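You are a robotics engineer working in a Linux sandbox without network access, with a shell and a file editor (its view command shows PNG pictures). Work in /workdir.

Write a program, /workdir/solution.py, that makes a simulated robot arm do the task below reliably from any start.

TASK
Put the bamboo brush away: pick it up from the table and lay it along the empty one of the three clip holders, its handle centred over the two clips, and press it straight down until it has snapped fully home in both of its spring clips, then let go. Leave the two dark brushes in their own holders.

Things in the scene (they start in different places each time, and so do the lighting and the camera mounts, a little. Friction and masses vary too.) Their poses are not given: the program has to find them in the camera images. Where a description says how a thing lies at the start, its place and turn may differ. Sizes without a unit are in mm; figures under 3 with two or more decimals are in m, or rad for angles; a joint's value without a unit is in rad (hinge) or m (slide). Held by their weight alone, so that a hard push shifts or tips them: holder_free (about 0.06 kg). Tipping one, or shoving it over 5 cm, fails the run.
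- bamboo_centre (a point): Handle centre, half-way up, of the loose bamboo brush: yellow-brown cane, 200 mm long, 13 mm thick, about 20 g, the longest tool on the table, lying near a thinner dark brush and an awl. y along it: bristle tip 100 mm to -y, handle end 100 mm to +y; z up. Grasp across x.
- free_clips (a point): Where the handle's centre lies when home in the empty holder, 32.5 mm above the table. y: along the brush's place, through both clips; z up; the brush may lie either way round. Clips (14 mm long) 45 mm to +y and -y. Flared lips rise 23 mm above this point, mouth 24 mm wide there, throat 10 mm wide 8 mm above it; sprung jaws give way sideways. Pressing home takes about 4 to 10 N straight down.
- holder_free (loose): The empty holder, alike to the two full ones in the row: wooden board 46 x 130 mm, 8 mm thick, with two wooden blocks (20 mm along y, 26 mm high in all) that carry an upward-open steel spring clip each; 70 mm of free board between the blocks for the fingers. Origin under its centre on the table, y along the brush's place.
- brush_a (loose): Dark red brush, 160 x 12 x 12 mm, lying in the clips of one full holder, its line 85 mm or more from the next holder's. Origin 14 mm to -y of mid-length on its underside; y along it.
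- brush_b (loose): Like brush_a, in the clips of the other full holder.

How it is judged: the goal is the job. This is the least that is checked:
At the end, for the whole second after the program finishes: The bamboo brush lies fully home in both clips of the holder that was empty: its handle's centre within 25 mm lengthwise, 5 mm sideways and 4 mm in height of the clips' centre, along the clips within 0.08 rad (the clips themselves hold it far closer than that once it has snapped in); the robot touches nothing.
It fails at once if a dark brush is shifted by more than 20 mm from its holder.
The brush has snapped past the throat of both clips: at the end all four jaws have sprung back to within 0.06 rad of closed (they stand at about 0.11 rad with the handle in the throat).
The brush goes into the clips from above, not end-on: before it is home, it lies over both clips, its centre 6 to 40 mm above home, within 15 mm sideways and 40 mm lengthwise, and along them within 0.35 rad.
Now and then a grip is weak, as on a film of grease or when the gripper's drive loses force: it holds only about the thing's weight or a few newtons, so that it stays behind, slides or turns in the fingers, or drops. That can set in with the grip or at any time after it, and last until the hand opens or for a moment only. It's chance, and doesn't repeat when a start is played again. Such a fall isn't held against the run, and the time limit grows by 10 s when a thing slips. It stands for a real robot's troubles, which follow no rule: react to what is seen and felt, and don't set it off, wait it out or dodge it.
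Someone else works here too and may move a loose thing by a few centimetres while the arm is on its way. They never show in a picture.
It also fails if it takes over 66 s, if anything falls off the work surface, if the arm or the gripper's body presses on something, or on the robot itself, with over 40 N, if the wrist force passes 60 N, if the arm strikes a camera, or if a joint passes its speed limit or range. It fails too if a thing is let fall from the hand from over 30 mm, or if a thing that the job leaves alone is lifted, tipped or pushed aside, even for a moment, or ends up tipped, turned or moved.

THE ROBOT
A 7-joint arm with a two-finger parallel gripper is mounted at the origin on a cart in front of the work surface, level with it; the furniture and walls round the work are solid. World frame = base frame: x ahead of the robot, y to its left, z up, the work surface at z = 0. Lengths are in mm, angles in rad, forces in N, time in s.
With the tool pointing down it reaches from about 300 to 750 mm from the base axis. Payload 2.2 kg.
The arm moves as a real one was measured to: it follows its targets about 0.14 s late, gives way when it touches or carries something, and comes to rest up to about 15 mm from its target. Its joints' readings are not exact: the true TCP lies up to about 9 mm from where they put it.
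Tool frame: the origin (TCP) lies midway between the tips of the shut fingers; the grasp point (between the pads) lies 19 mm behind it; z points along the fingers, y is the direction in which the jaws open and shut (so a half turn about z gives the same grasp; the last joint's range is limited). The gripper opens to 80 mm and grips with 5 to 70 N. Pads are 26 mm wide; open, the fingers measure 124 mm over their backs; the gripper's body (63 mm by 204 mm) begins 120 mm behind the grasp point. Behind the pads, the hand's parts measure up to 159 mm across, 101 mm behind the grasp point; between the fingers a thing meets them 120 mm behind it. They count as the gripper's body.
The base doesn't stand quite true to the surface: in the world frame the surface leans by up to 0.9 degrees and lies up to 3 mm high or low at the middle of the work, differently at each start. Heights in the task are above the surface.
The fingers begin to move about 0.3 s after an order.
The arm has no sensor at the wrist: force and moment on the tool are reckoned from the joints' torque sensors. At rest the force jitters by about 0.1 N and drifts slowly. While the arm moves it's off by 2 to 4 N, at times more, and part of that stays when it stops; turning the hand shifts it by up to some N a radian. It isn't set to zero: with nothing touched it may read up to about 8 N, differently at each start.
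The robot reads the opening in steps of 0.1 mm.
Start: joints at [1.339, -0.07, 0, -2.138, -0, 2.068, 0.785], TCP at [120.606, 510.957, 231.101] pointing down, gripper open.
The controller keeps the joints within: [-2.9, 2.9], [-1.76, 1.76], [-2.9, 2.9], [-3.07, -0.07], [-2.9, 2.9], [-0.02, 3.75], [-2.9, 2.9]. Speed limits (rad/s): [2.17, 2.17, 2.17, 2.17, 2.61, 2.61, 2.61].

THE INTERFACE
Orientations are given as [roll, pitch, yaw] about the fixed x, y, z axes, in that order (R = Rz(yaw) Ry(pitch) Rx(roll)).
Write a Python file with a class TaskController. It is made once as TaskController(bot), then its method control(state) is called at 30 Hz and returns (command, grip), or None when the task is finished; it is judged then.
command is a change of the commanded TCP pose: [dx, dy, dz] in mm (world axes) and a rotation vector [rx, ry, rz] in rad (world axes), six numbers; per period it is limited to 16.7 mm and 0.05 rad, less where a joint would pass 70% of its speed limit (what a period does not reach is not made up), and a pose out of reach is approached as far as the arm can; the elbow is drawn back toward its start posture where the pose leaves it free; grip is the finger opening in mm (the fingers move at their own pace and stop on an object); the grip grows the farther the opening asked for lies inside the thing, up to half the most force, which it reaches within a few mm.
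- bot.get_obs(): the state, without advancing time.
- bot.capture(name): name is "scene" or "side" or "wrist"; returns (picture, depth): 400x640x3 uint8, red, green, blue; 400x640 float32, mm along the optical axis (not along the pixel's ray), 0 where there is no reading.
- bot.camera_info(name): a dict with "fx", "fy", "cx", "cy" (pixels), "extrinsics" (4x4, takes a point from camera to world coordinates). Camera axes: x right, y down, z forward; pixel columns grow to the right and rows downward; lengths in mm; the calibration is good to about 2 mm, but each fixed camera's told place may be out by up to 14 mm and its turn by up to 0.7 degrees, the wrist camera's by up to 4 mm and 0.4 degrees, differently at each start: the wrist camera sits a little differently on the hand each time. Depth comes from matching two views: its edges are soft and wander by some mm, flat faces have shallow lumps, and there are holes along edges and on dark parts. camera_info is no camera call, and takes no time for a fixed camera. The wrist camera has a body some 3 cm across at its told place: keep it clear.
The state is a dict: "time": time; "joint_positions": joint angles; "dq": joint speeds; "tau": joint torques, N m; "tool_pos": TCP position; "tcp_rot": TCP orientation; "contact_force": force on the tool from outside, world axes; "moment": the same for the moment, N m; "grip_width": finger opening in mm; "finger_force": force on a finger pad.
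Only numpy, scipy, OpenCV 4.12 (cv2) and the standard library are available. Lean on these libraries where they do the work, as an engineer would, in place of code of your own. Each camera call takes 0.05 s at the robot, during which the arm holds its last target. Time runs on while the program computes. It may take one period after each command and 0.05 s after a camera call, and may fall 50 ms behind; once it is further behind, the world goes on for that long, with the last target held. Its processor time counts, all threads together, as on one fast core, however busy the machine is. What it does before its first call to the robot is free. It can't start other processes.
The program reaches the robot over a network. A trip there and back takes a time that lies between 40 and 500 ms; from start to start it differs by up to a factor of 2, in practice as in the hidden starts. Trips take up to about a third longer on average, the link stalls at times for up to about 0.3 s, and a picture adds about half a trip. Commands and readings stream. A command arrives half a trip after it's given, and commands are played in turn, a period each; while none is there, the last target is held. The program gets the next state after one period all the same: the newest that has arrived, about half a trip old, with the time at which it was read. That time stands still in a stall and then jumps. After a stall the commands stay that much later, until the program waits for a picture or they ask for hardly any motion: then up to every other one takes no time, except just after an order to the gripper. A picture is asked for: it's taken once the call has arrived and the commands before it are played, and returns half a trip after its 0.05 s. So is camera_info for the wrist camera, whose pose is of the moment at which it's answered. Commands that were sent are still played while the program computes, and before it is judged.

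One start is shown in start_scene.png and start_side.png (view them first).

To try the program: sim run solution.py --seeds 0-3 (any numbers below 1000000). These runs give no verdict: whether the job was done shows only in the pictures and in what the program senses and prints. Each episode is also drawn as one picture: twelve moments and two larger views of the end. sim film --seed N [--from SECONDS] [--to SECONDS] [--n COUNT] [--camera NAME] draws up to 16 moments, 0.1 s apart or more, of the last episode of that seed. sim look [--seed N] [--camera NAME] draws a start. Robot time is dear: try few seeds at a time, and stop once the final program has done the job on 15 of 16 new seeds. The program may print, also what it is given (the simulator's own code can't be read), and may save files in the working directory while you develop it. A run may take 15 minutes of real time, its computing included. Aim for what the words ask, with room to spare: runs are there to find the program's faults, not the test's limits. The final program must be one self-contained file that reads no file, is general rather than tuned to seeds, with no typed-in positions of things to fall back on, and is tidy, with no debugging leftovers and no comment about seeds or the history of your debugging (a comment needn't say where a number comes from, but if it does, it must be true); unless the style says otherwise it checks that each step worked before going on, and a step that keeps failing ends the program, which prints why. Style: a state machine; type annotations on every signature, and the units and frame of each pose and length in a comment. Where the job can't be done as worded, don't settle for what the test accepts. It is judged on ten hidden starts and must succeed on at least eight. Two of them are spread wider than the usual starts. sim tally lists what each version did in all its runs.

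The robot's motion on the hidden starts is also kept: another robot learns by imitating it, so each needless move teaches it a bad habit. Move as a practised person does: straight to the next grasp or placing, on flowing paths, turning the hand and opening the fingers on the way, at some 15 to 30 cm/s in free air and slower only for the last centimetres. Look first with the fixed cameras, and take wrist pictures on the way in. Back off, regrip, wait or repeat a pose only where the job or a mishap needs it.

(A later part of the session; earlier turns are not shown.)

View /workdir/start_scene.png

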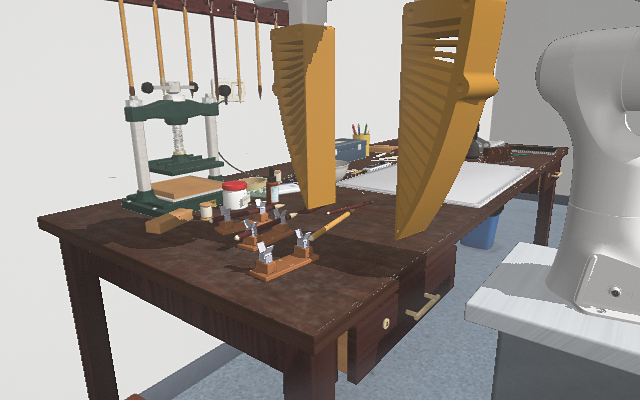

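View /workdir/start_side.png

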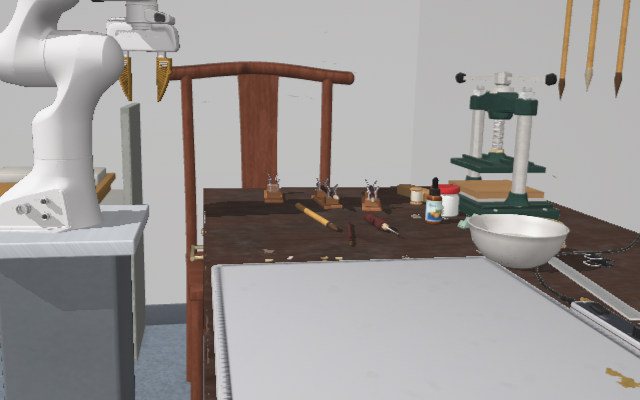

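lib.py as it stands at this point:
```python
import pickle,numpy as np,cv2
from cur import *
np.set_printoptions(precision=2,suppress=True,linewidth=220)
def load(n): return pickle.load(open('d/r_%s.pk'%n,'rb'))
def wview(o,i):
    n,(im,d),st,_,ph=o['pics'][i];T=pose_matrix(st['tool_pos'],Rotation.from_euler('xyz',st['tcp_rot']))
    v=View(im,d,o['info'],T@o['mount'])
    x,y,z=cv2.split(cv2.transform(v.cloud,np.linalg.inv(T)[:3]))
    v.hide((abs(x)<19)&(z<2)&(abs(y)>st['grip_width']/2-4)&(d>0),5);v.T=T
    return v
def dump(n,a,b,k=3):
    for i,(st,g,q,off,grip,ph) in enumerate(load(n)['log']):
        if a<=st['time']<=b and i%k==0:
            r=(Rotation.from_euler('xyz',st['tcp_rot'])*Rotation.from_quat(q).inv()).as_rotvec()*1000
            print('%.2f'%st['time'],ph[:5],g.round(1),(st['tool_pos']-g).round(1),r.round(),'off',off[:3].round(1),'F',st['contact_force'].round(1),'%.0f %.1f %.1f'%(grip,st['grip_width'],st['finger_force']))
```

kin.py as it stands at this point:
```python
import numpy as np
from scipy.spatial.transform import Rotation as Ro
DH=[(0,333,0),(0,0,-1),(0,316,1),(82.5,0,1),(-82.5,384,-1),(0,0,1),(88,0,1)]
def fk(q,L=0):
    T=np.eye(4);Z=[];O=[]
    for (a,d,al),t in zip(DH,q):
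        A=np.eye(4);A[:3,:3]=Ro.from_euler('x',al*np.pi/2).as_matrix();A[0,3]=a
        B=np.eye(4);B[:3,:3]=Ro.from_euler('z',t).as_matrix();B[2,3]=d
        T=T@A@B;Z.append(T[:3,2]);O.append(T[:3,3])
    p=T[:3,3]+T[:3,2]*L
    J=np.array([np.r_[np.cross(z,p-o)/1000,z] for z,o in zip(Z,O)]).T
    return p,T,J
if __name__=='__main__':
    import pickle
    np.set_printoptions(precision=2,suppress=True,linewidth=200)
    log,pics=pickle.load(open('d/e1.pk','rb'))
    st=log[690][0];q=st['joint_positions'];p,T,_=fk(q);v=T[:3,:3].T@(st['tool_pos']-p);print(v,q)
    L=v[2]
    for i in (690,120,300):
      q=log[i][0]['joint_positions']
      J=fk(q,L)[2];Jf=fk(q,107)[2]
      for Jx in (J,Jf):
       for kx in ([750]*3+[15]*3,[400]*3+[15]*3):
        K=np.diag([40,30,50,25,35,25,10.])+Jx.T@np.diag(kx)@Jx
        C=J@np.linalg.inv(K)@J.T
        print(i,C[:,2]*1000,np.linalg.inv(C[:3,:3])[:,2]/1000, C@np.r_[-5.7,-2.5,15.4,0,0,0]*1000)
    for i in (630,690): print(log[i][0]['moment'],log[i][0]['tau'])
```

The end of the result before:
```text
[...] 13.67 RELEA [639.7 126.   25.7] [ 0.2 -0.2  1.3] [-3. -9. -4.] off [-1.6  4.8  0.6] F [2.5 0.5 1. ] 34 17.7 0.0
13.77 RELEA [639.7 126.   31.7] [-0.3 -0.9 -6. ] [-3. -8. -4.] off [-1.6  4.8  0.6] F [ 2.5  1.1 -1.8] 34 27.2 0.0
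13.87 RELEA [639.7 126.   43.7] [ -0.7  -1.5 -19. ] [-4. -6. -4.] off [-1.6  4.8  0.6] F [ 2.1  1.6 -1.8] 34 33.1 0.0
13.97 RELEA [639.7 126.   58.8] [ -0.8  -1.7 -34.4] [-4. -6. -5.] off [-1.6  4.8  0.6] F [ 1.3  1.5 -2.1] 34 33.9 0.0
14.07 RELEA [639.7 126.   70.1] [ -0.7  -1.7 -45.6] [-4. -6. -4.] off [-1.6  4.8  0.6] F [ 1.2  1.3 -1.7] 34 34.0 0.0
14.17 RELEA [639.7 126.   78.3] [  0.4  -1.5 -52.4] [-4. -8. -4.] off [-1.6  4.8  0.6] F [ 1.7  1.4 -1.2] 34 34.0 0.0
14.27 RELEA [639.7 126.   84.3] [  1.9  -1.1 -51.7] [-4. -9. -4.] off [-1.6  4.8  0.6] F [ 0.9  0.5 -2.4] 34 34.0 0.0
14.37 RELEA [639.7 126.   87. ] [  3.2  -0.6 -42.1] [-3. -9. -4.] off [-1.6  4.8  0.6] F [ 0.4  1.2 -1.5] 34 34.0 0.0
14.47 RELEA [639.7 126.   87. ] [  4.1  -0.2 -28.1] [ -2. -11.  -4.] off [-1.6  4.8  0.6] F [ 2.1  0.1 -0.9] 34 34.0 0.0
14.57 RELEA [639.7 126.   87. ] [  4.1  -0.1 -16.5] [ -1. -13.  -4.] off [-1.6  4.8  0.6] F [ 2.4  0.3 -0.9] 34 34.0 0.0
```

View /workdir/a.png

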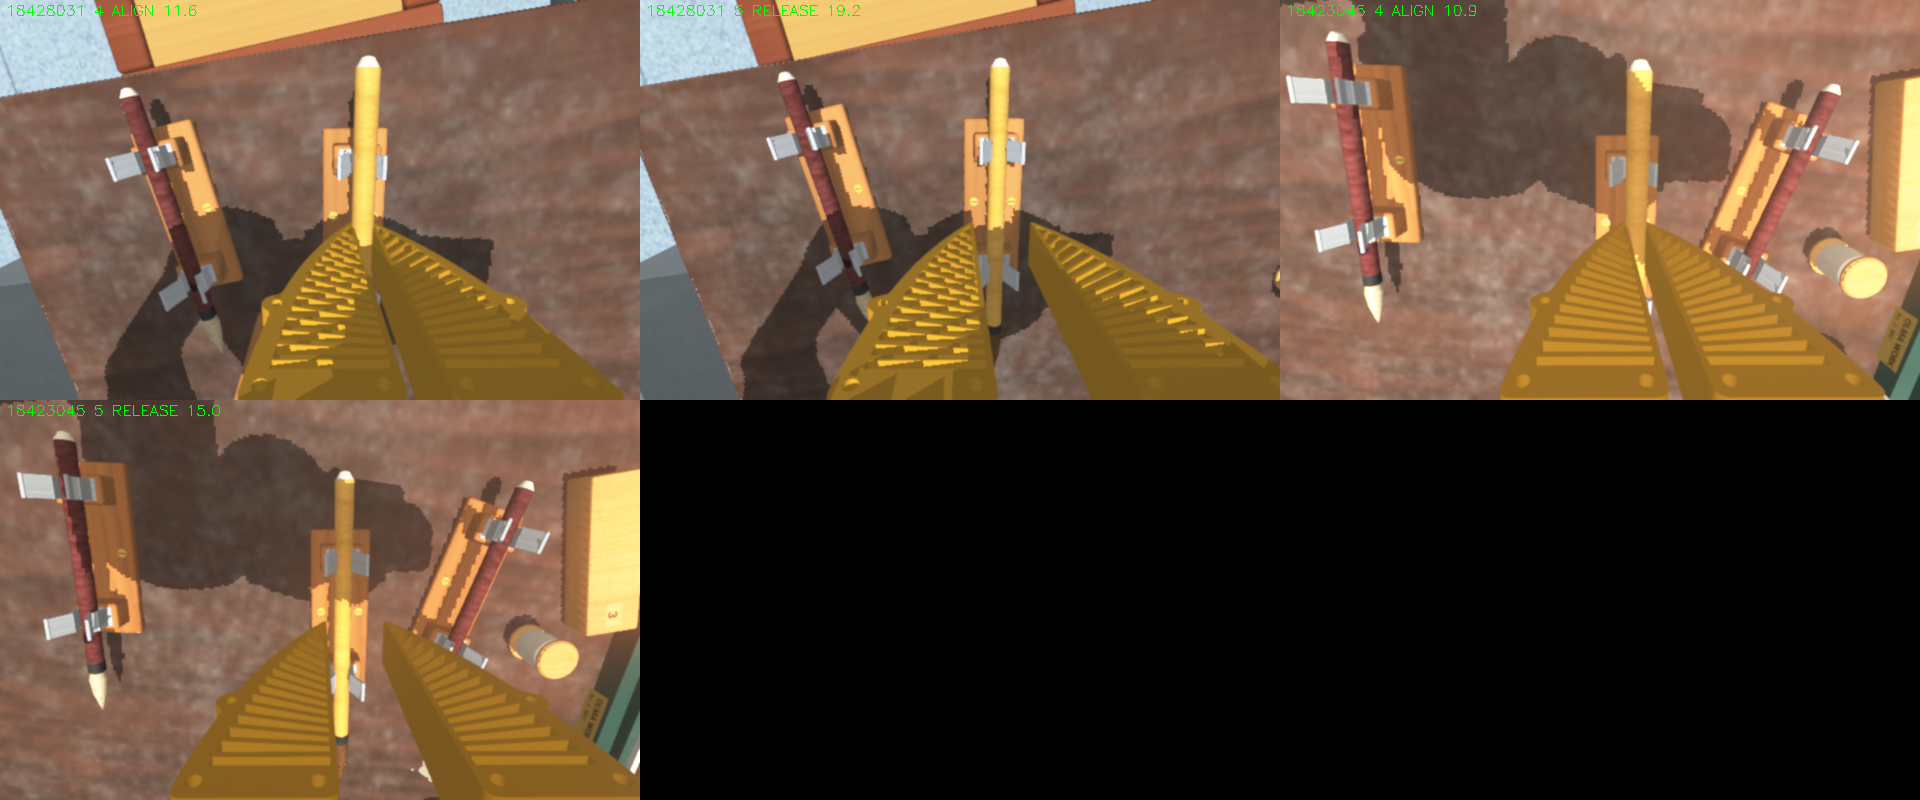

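```bash
cd /workdir; which gcc cc clang tcc; cat > id1.py <<'E'
from lib import *
from kin import fk
import sys
KQ=np.diag([40,30,50,25,35,25,10.]);KX=np.diag([750]*3+[15]*3)
def series(n):
    L=load(n)['log']
    t=np.array([l[0]['time'] for l in L]);q=np.array([l[0]['joint_positions'] for l in L]);dq=np.array([l[0]['dq'] for l in L])
    p=np.array([l[0]['tool_pos'] for l in L]);R=Rotation.from_euler('xyz',[l[0]['tcp_rot'] for l in L])
    off=np.array([l[3] for l in L]);sp=np.array([l[1] for l in L])-off[:,:3];sR=Rotation.from_rotvec(-off[:,3:])*Rotation.from_quat([l[2] for l in L])
    return t,q,dq,p,R,sp,sR,[l[5] for l in L]
if __name__=='__main__':
  img=np.full((1000,1900,3),255,np.uint8);cols=[(255,0,0),(0,0,255),(0,160,0),(0,0,0)]
  for c,(n,trip) in zip(cols,((18428031,.24),(18282169,.24),(18423045,.25),(18294904,.25))):
    t,q,dq,p,R,sp,sR,ph=series(n)
    X=[];Y=[]
    for i in range(len(t)):
        if ph[i] in('PRESS','RELEASE'):continue
        k=max(np.searchsorted(t,t[i]-trip-.02)-1,0)
        e=np.r_[(sp[k]-p[i])/1000,(sR[k]*R[i].inv()).as_rotvec()];J=fk(q[i],312.3)[2]
        tau=(KQ+J.T@KX@J)@np.linalg.pinv(J)@e
        if np.linalg.norm(J[:3]@dq[i])>.05:continue
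        for j in range(7):
            cv2.circle(img,(int(j%4*470+235+np.clip(dq[i,j]*2000,-220,220)),int(j//4*500+250-np.clip(tau[j]*35,-240,240))),2,c,-1)
  for j in range(7):
    x,y=j%4*470+235,j//4*500+250;cv2.line(img,(x-220,y),(x+220,y),(0,0,0));cv2.line(img,(x,y-240),(x,y+240),(0,0,0))
    for k in range(-6,7):cv2.line(img,(x-8,y+35*k),(x+8,y+35*k),(0,0,0))
  cv2.imwrite('a.png',img)
E
python3 id1.py
```

View /workdir/a.png

```text
which: no gcc in (/usr/local/sbin:/usr/local/bin:/usr/sbin:/usr/bin:/sbin:/bin)
which: no cc in (/usr/local/sbin:/usr/local/bin:/usr/sbin:/usr/bin:/sbin:/bin)
which: no clang in (/usr/local/sbin:/usr/local/bin:/usr/sbin:/usr/bin:/sbin:/bin)
which: no tcc in (/usr/local/sbin:/usr/local/bin:/usr/sbin:/usr/bin:/sbin:/bin)
```

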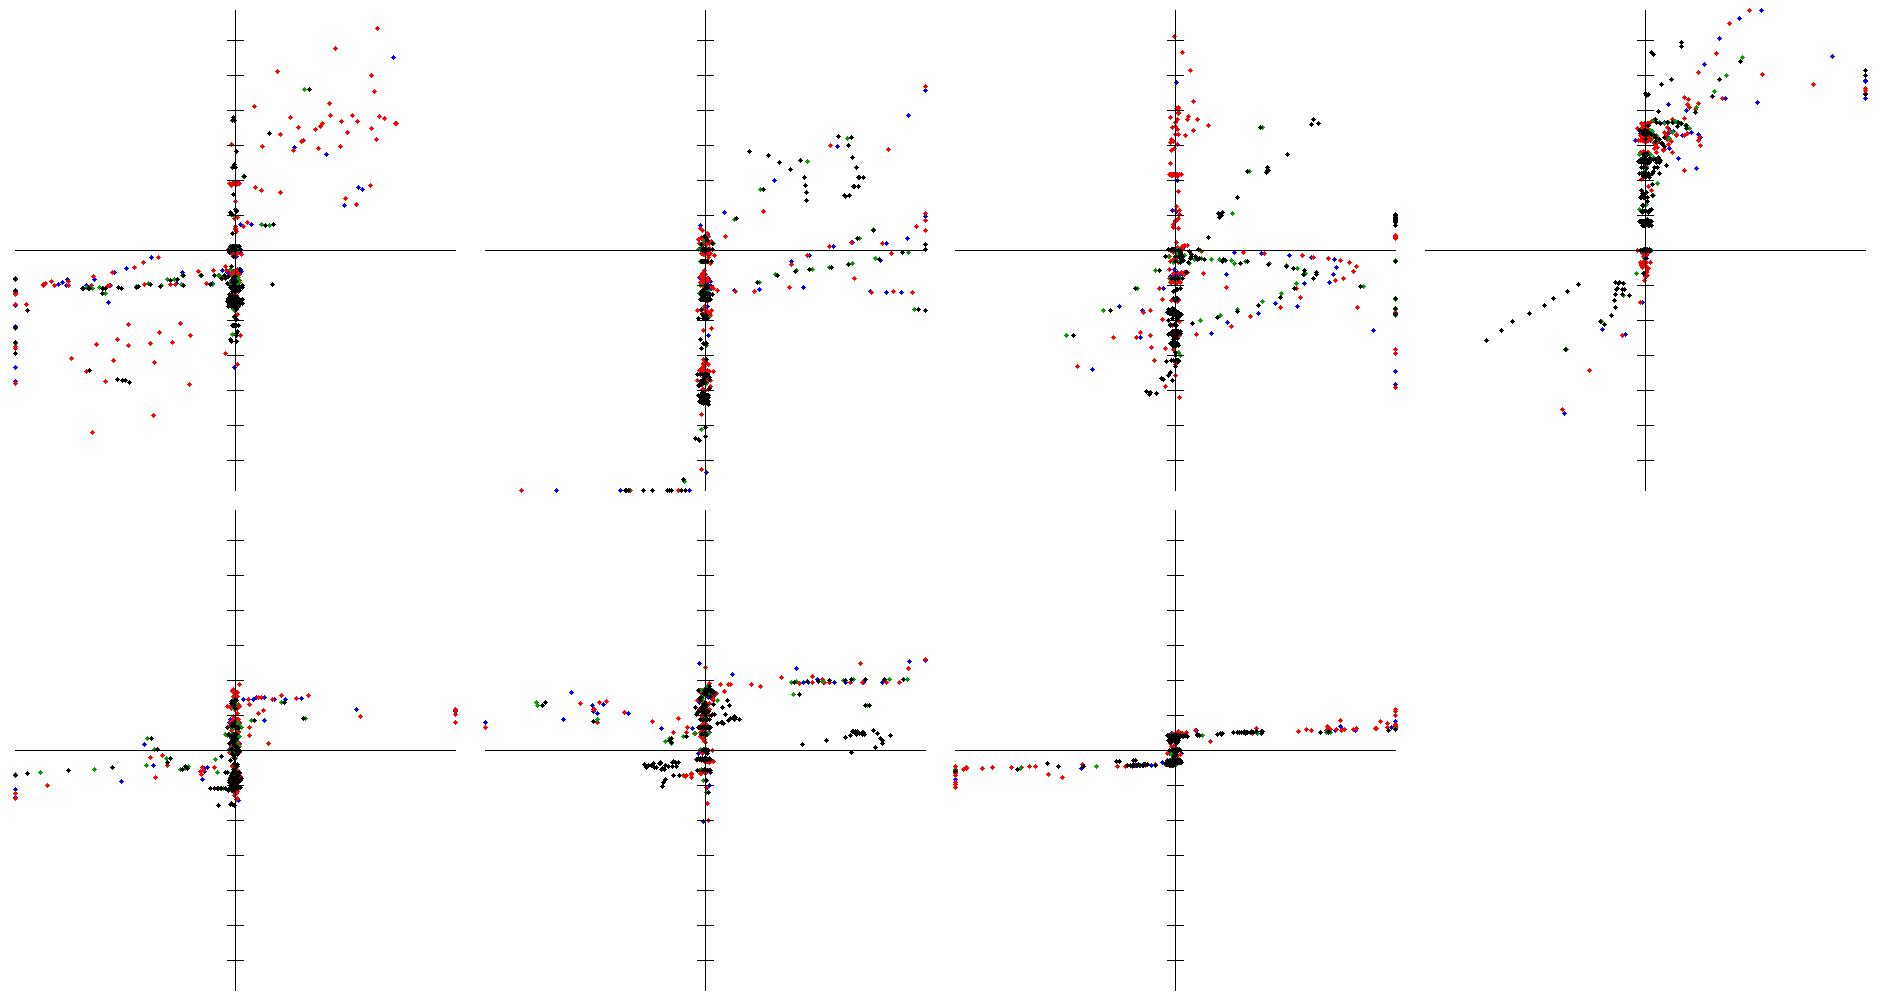

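```bash
cd /workdir; cat > asim.py <<'E'
import numpy as np
from scipy.spatial.transform import Rotation
DH=[(0,.333,0),(0,0,-1),(0,.316,1),(.0825,0,1),(-.0825,.384,-1),(0,0,1),(.088,0,1)]
MASS=[0,0,3.9,3.6,2.5,1.7,1.9]
def kin(q,inertia=False):
    R=np.eye(3);o=np.zeros(3);Z=np.zeros((7,3));O=np.zeros((7,3))
    for i,((a,d,al),t) in enumerate(zip(DH,q)):
        o=o+R[:,0]*a
        if al: R=R@np.array([[1,0,0],[0,0,-al],[0,al,0]])
        c,s=np.cos(t),np.sin(t);R=R@np.array([[c,-s,0],[s,c,0],[0,0,1]]);o=o+R[:,2]*d;Z[i]=R[:,2];O[i]=o
    p=o+R[:,2]*.3123;J=np.vstack([np.cross(Z,p-O).T,Z.T])
    c=np.sqrt(.5);R=R@np.array([[c,c,0],[-c,c,0],[0,0,1]])
    if not inertia: return p,R,J
    M=np.eye(7)*.1
    for i in range(2,7):
        x=O[i]+(Z[6]*.13 if i==6 else 0);Jv=np.cross(Z[:i+1],x-O[:i+1]);M[:i+1,:i+1]+=MASS[i]*Jv@Jv.T
    return p,R,J,M
def logR(A): return .5*np.array([A[2,1]-A[1,2],A[0,2]-A[2,0],A[1,0]-A[0,1]])
P0=np.r_[[40,30,50,25,35,25,10],750,15,1,1,1,[1,1.5,1,1.5,1,.8,.45],[0,0,0,0,0,0,0],0,.02]
class Plant:
    def __init__(s,q,P): s.q=q.copy();s.qd=q.copy();s.v=np.zeros(7);s.P=P;s.q0=np.array([1.339,-.07,0,-2.138,0,2.068,.785])
    def step(s,p,R,null=None,F=None):
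        P=s.P
        for _ in range(2):
            pd,Rd,J=kin(s.qd);Ji=np.linalg.pinv(J);s.qd=s.qd+Ji@np.r_[p/1000-pd,logR(R@Rd.T)]
        N=np.eye(7)-Ji@J
        s.qd+=N@((null-s.qd)*.5 if null is not None else (s.q0-s.qd)*.02)
        x,Rr,J,M=kin(s.q,True);M=M*P[11]
        K=np.diag(P[:7])+J.T@(np.repeat(P[7:9],3)[:,None]*J)
        D=P[9]*np.diag([4,6,5,5,3,2,1.])+P[10]*J.T@(np.repeat([37,2.],3)[:,None]*J)
        f=P[12:19];b=P[19:26]-J[2]*P[26];dt=1/60
        if F is not None:b=b+J[:3].T@F
        A=M/dt+D+K*dt;Al=A.tolist()
        for _ in range(2):
            r=(M@s.v/dt+K@(s.qd-s.q)+b).tolist();v=s.v.tolist()
            for it in range(12):
                for j in range(7):
                    a=Al[j];u=r[j]-(a[0]*v[0]+a[1]*v[1]+a[2]*v[2]+a[3]*v[3]+a[4]*v[4]+a[5]*v[5]+a[6]*v[6])+a[j]*v[j]
                    v[j]=(u-f[j] if u>f[j] else u+f[j] if u<-f[j] else 0)/a[j]
            s.v=np.array(v);s.q=s.q+s.v*dt
        return kin(s.q)[:2]
E
cat > id2.py <<'E'
import os;os.environ['OMP_NUM_THREADS']='1';os.environ['OPENBLAS_NUM_THREADS']='1'
from id1 import *
from asim import *
from multiprocessing import Pool
data=[]
for n,T in ((18428031,12.4),(18282169,17),(18423045,12),(18294904,16)):
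    t,q,dq,p,R,sp,sR,ph=series(n);data.append((t,q,p,R.as_matrix(),sp,sR.as_matrix(),T))
def res(P,show=False):
    out=[]
    for t,q,p,R,sp,sR,T in data:
        pl=Plant(q[0],P);g=np.arange(0,T,1/30);X=[]
        # hold commands across picture gaps
        for u in g:
            w=u-.225-P[27];k=max(np.searchsorted(t,w)-1,0);a=np.clip((w-t[k])/(t[k+1]-t[k]+1e-9),0,1) if t[k+1]-t[k]<.2 else np.clip((w-t[k+1])*30+1,0,1)
            j=min(np.searchsorted(t,u+.12),len(t)-1)
            x,Rr=pl.step(sp[k]+a*(sp[k+1]-sp[k]),sR[k],q[j]);X.append(np.r_[x*1000,logR(Rr@R[j].T)])
            X[-1][3:]=Rotation.from_matrix(Rr@np.diag([1,-1,-1])).as_rotvec()*1000
        X=np.array(X);m=(t<T-.1)&(t>3.5)
        Y=np.c_[p,Rotation.from_matrix(R@np.diag([1,-1,-1])).as_rotvec()*1000][m]
        E=np.array([np.interp(t[m],g+1/30,c) for c in X.T]).T-Y;E[:,3:]*=.2
        v=np.linalg.norm(np.gradient(p,axis=0),axis=1)[m]*30
        E/=(1+v/40)[:,None];out.append(E.ravel())
        if show:print(np.sqrt((E**2).mean(0)))
    return np.concatenate(out)
S=np.r_[P0[:7]*.3,200,5,.3,.3,.3,np.ones(7)*.5,np.ones(7)*.3,2,.03]
if __name__=='__main__':
  P=P0.copy();P[26]=2
  with Pool(4) as pool:
    for it in range(7):
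        r=res(P,it in(0,6));Jm=np.array([(x-r)/.15 for x in pool.map(res,[P+np.eye(28)[i]*S[i]*.15 for i in range(28)])]).T
        w=1/np.sqrt(1+r**2)**.5;A=np.vstack([Jm*w[:,None],np.eye(28)*4]);b=np.r_[-r*w,-(P-P0)/S*4]
        d=np.linalg.solve(A.T@A+np.eye(28)*30,A.T@b);P=P+d*S;P[:19]=np.maximum(P[:19],.05);print(it,np.sqrt((r**2).mean()),flush=True)
  print(P);np.save('P.npy',P)
E
time python3 id2.py
```

```text
[0.94 1.5  1.03 0.79 1.42 0.44]
[1.08 1.58 1.04 0.7  1.09 0.53]
[1.08 1.48 1.04 1.21 1.21 0.53]
[1.02 1.53 1.5  1.08 1.16 0.54]
0 1.1120695784487489
1 0.5797744124186368
2 0.4812422220578461
3 0.4421907715047641
4 0.43597089402007033
5 0.4242922185943413
[0.28 0.44 0.21 0.2  0.19 0.11]
[0.87 0.73 0.2  0.27 0.22 0.24]
[0.35 0.82 0.26 0.17 0.22 0.22]
[0.57 0.77 0.31 0.25 0.24 0.18]
6 0.4255714090471154
[ 47.2   30.5   55.32  29.07  39.93  30.89   9.79 309.74  15.28   0.99   0.75   0.82   0.57   1.12   0.42   1.07   1.16   0.55   0.4    0.31   0.13   0.12   0.12  -0.08  -0.01  -0.05   1.85   0.04]

real	4m59.795s
user	15m42.481s
sys	0m0.569s
```

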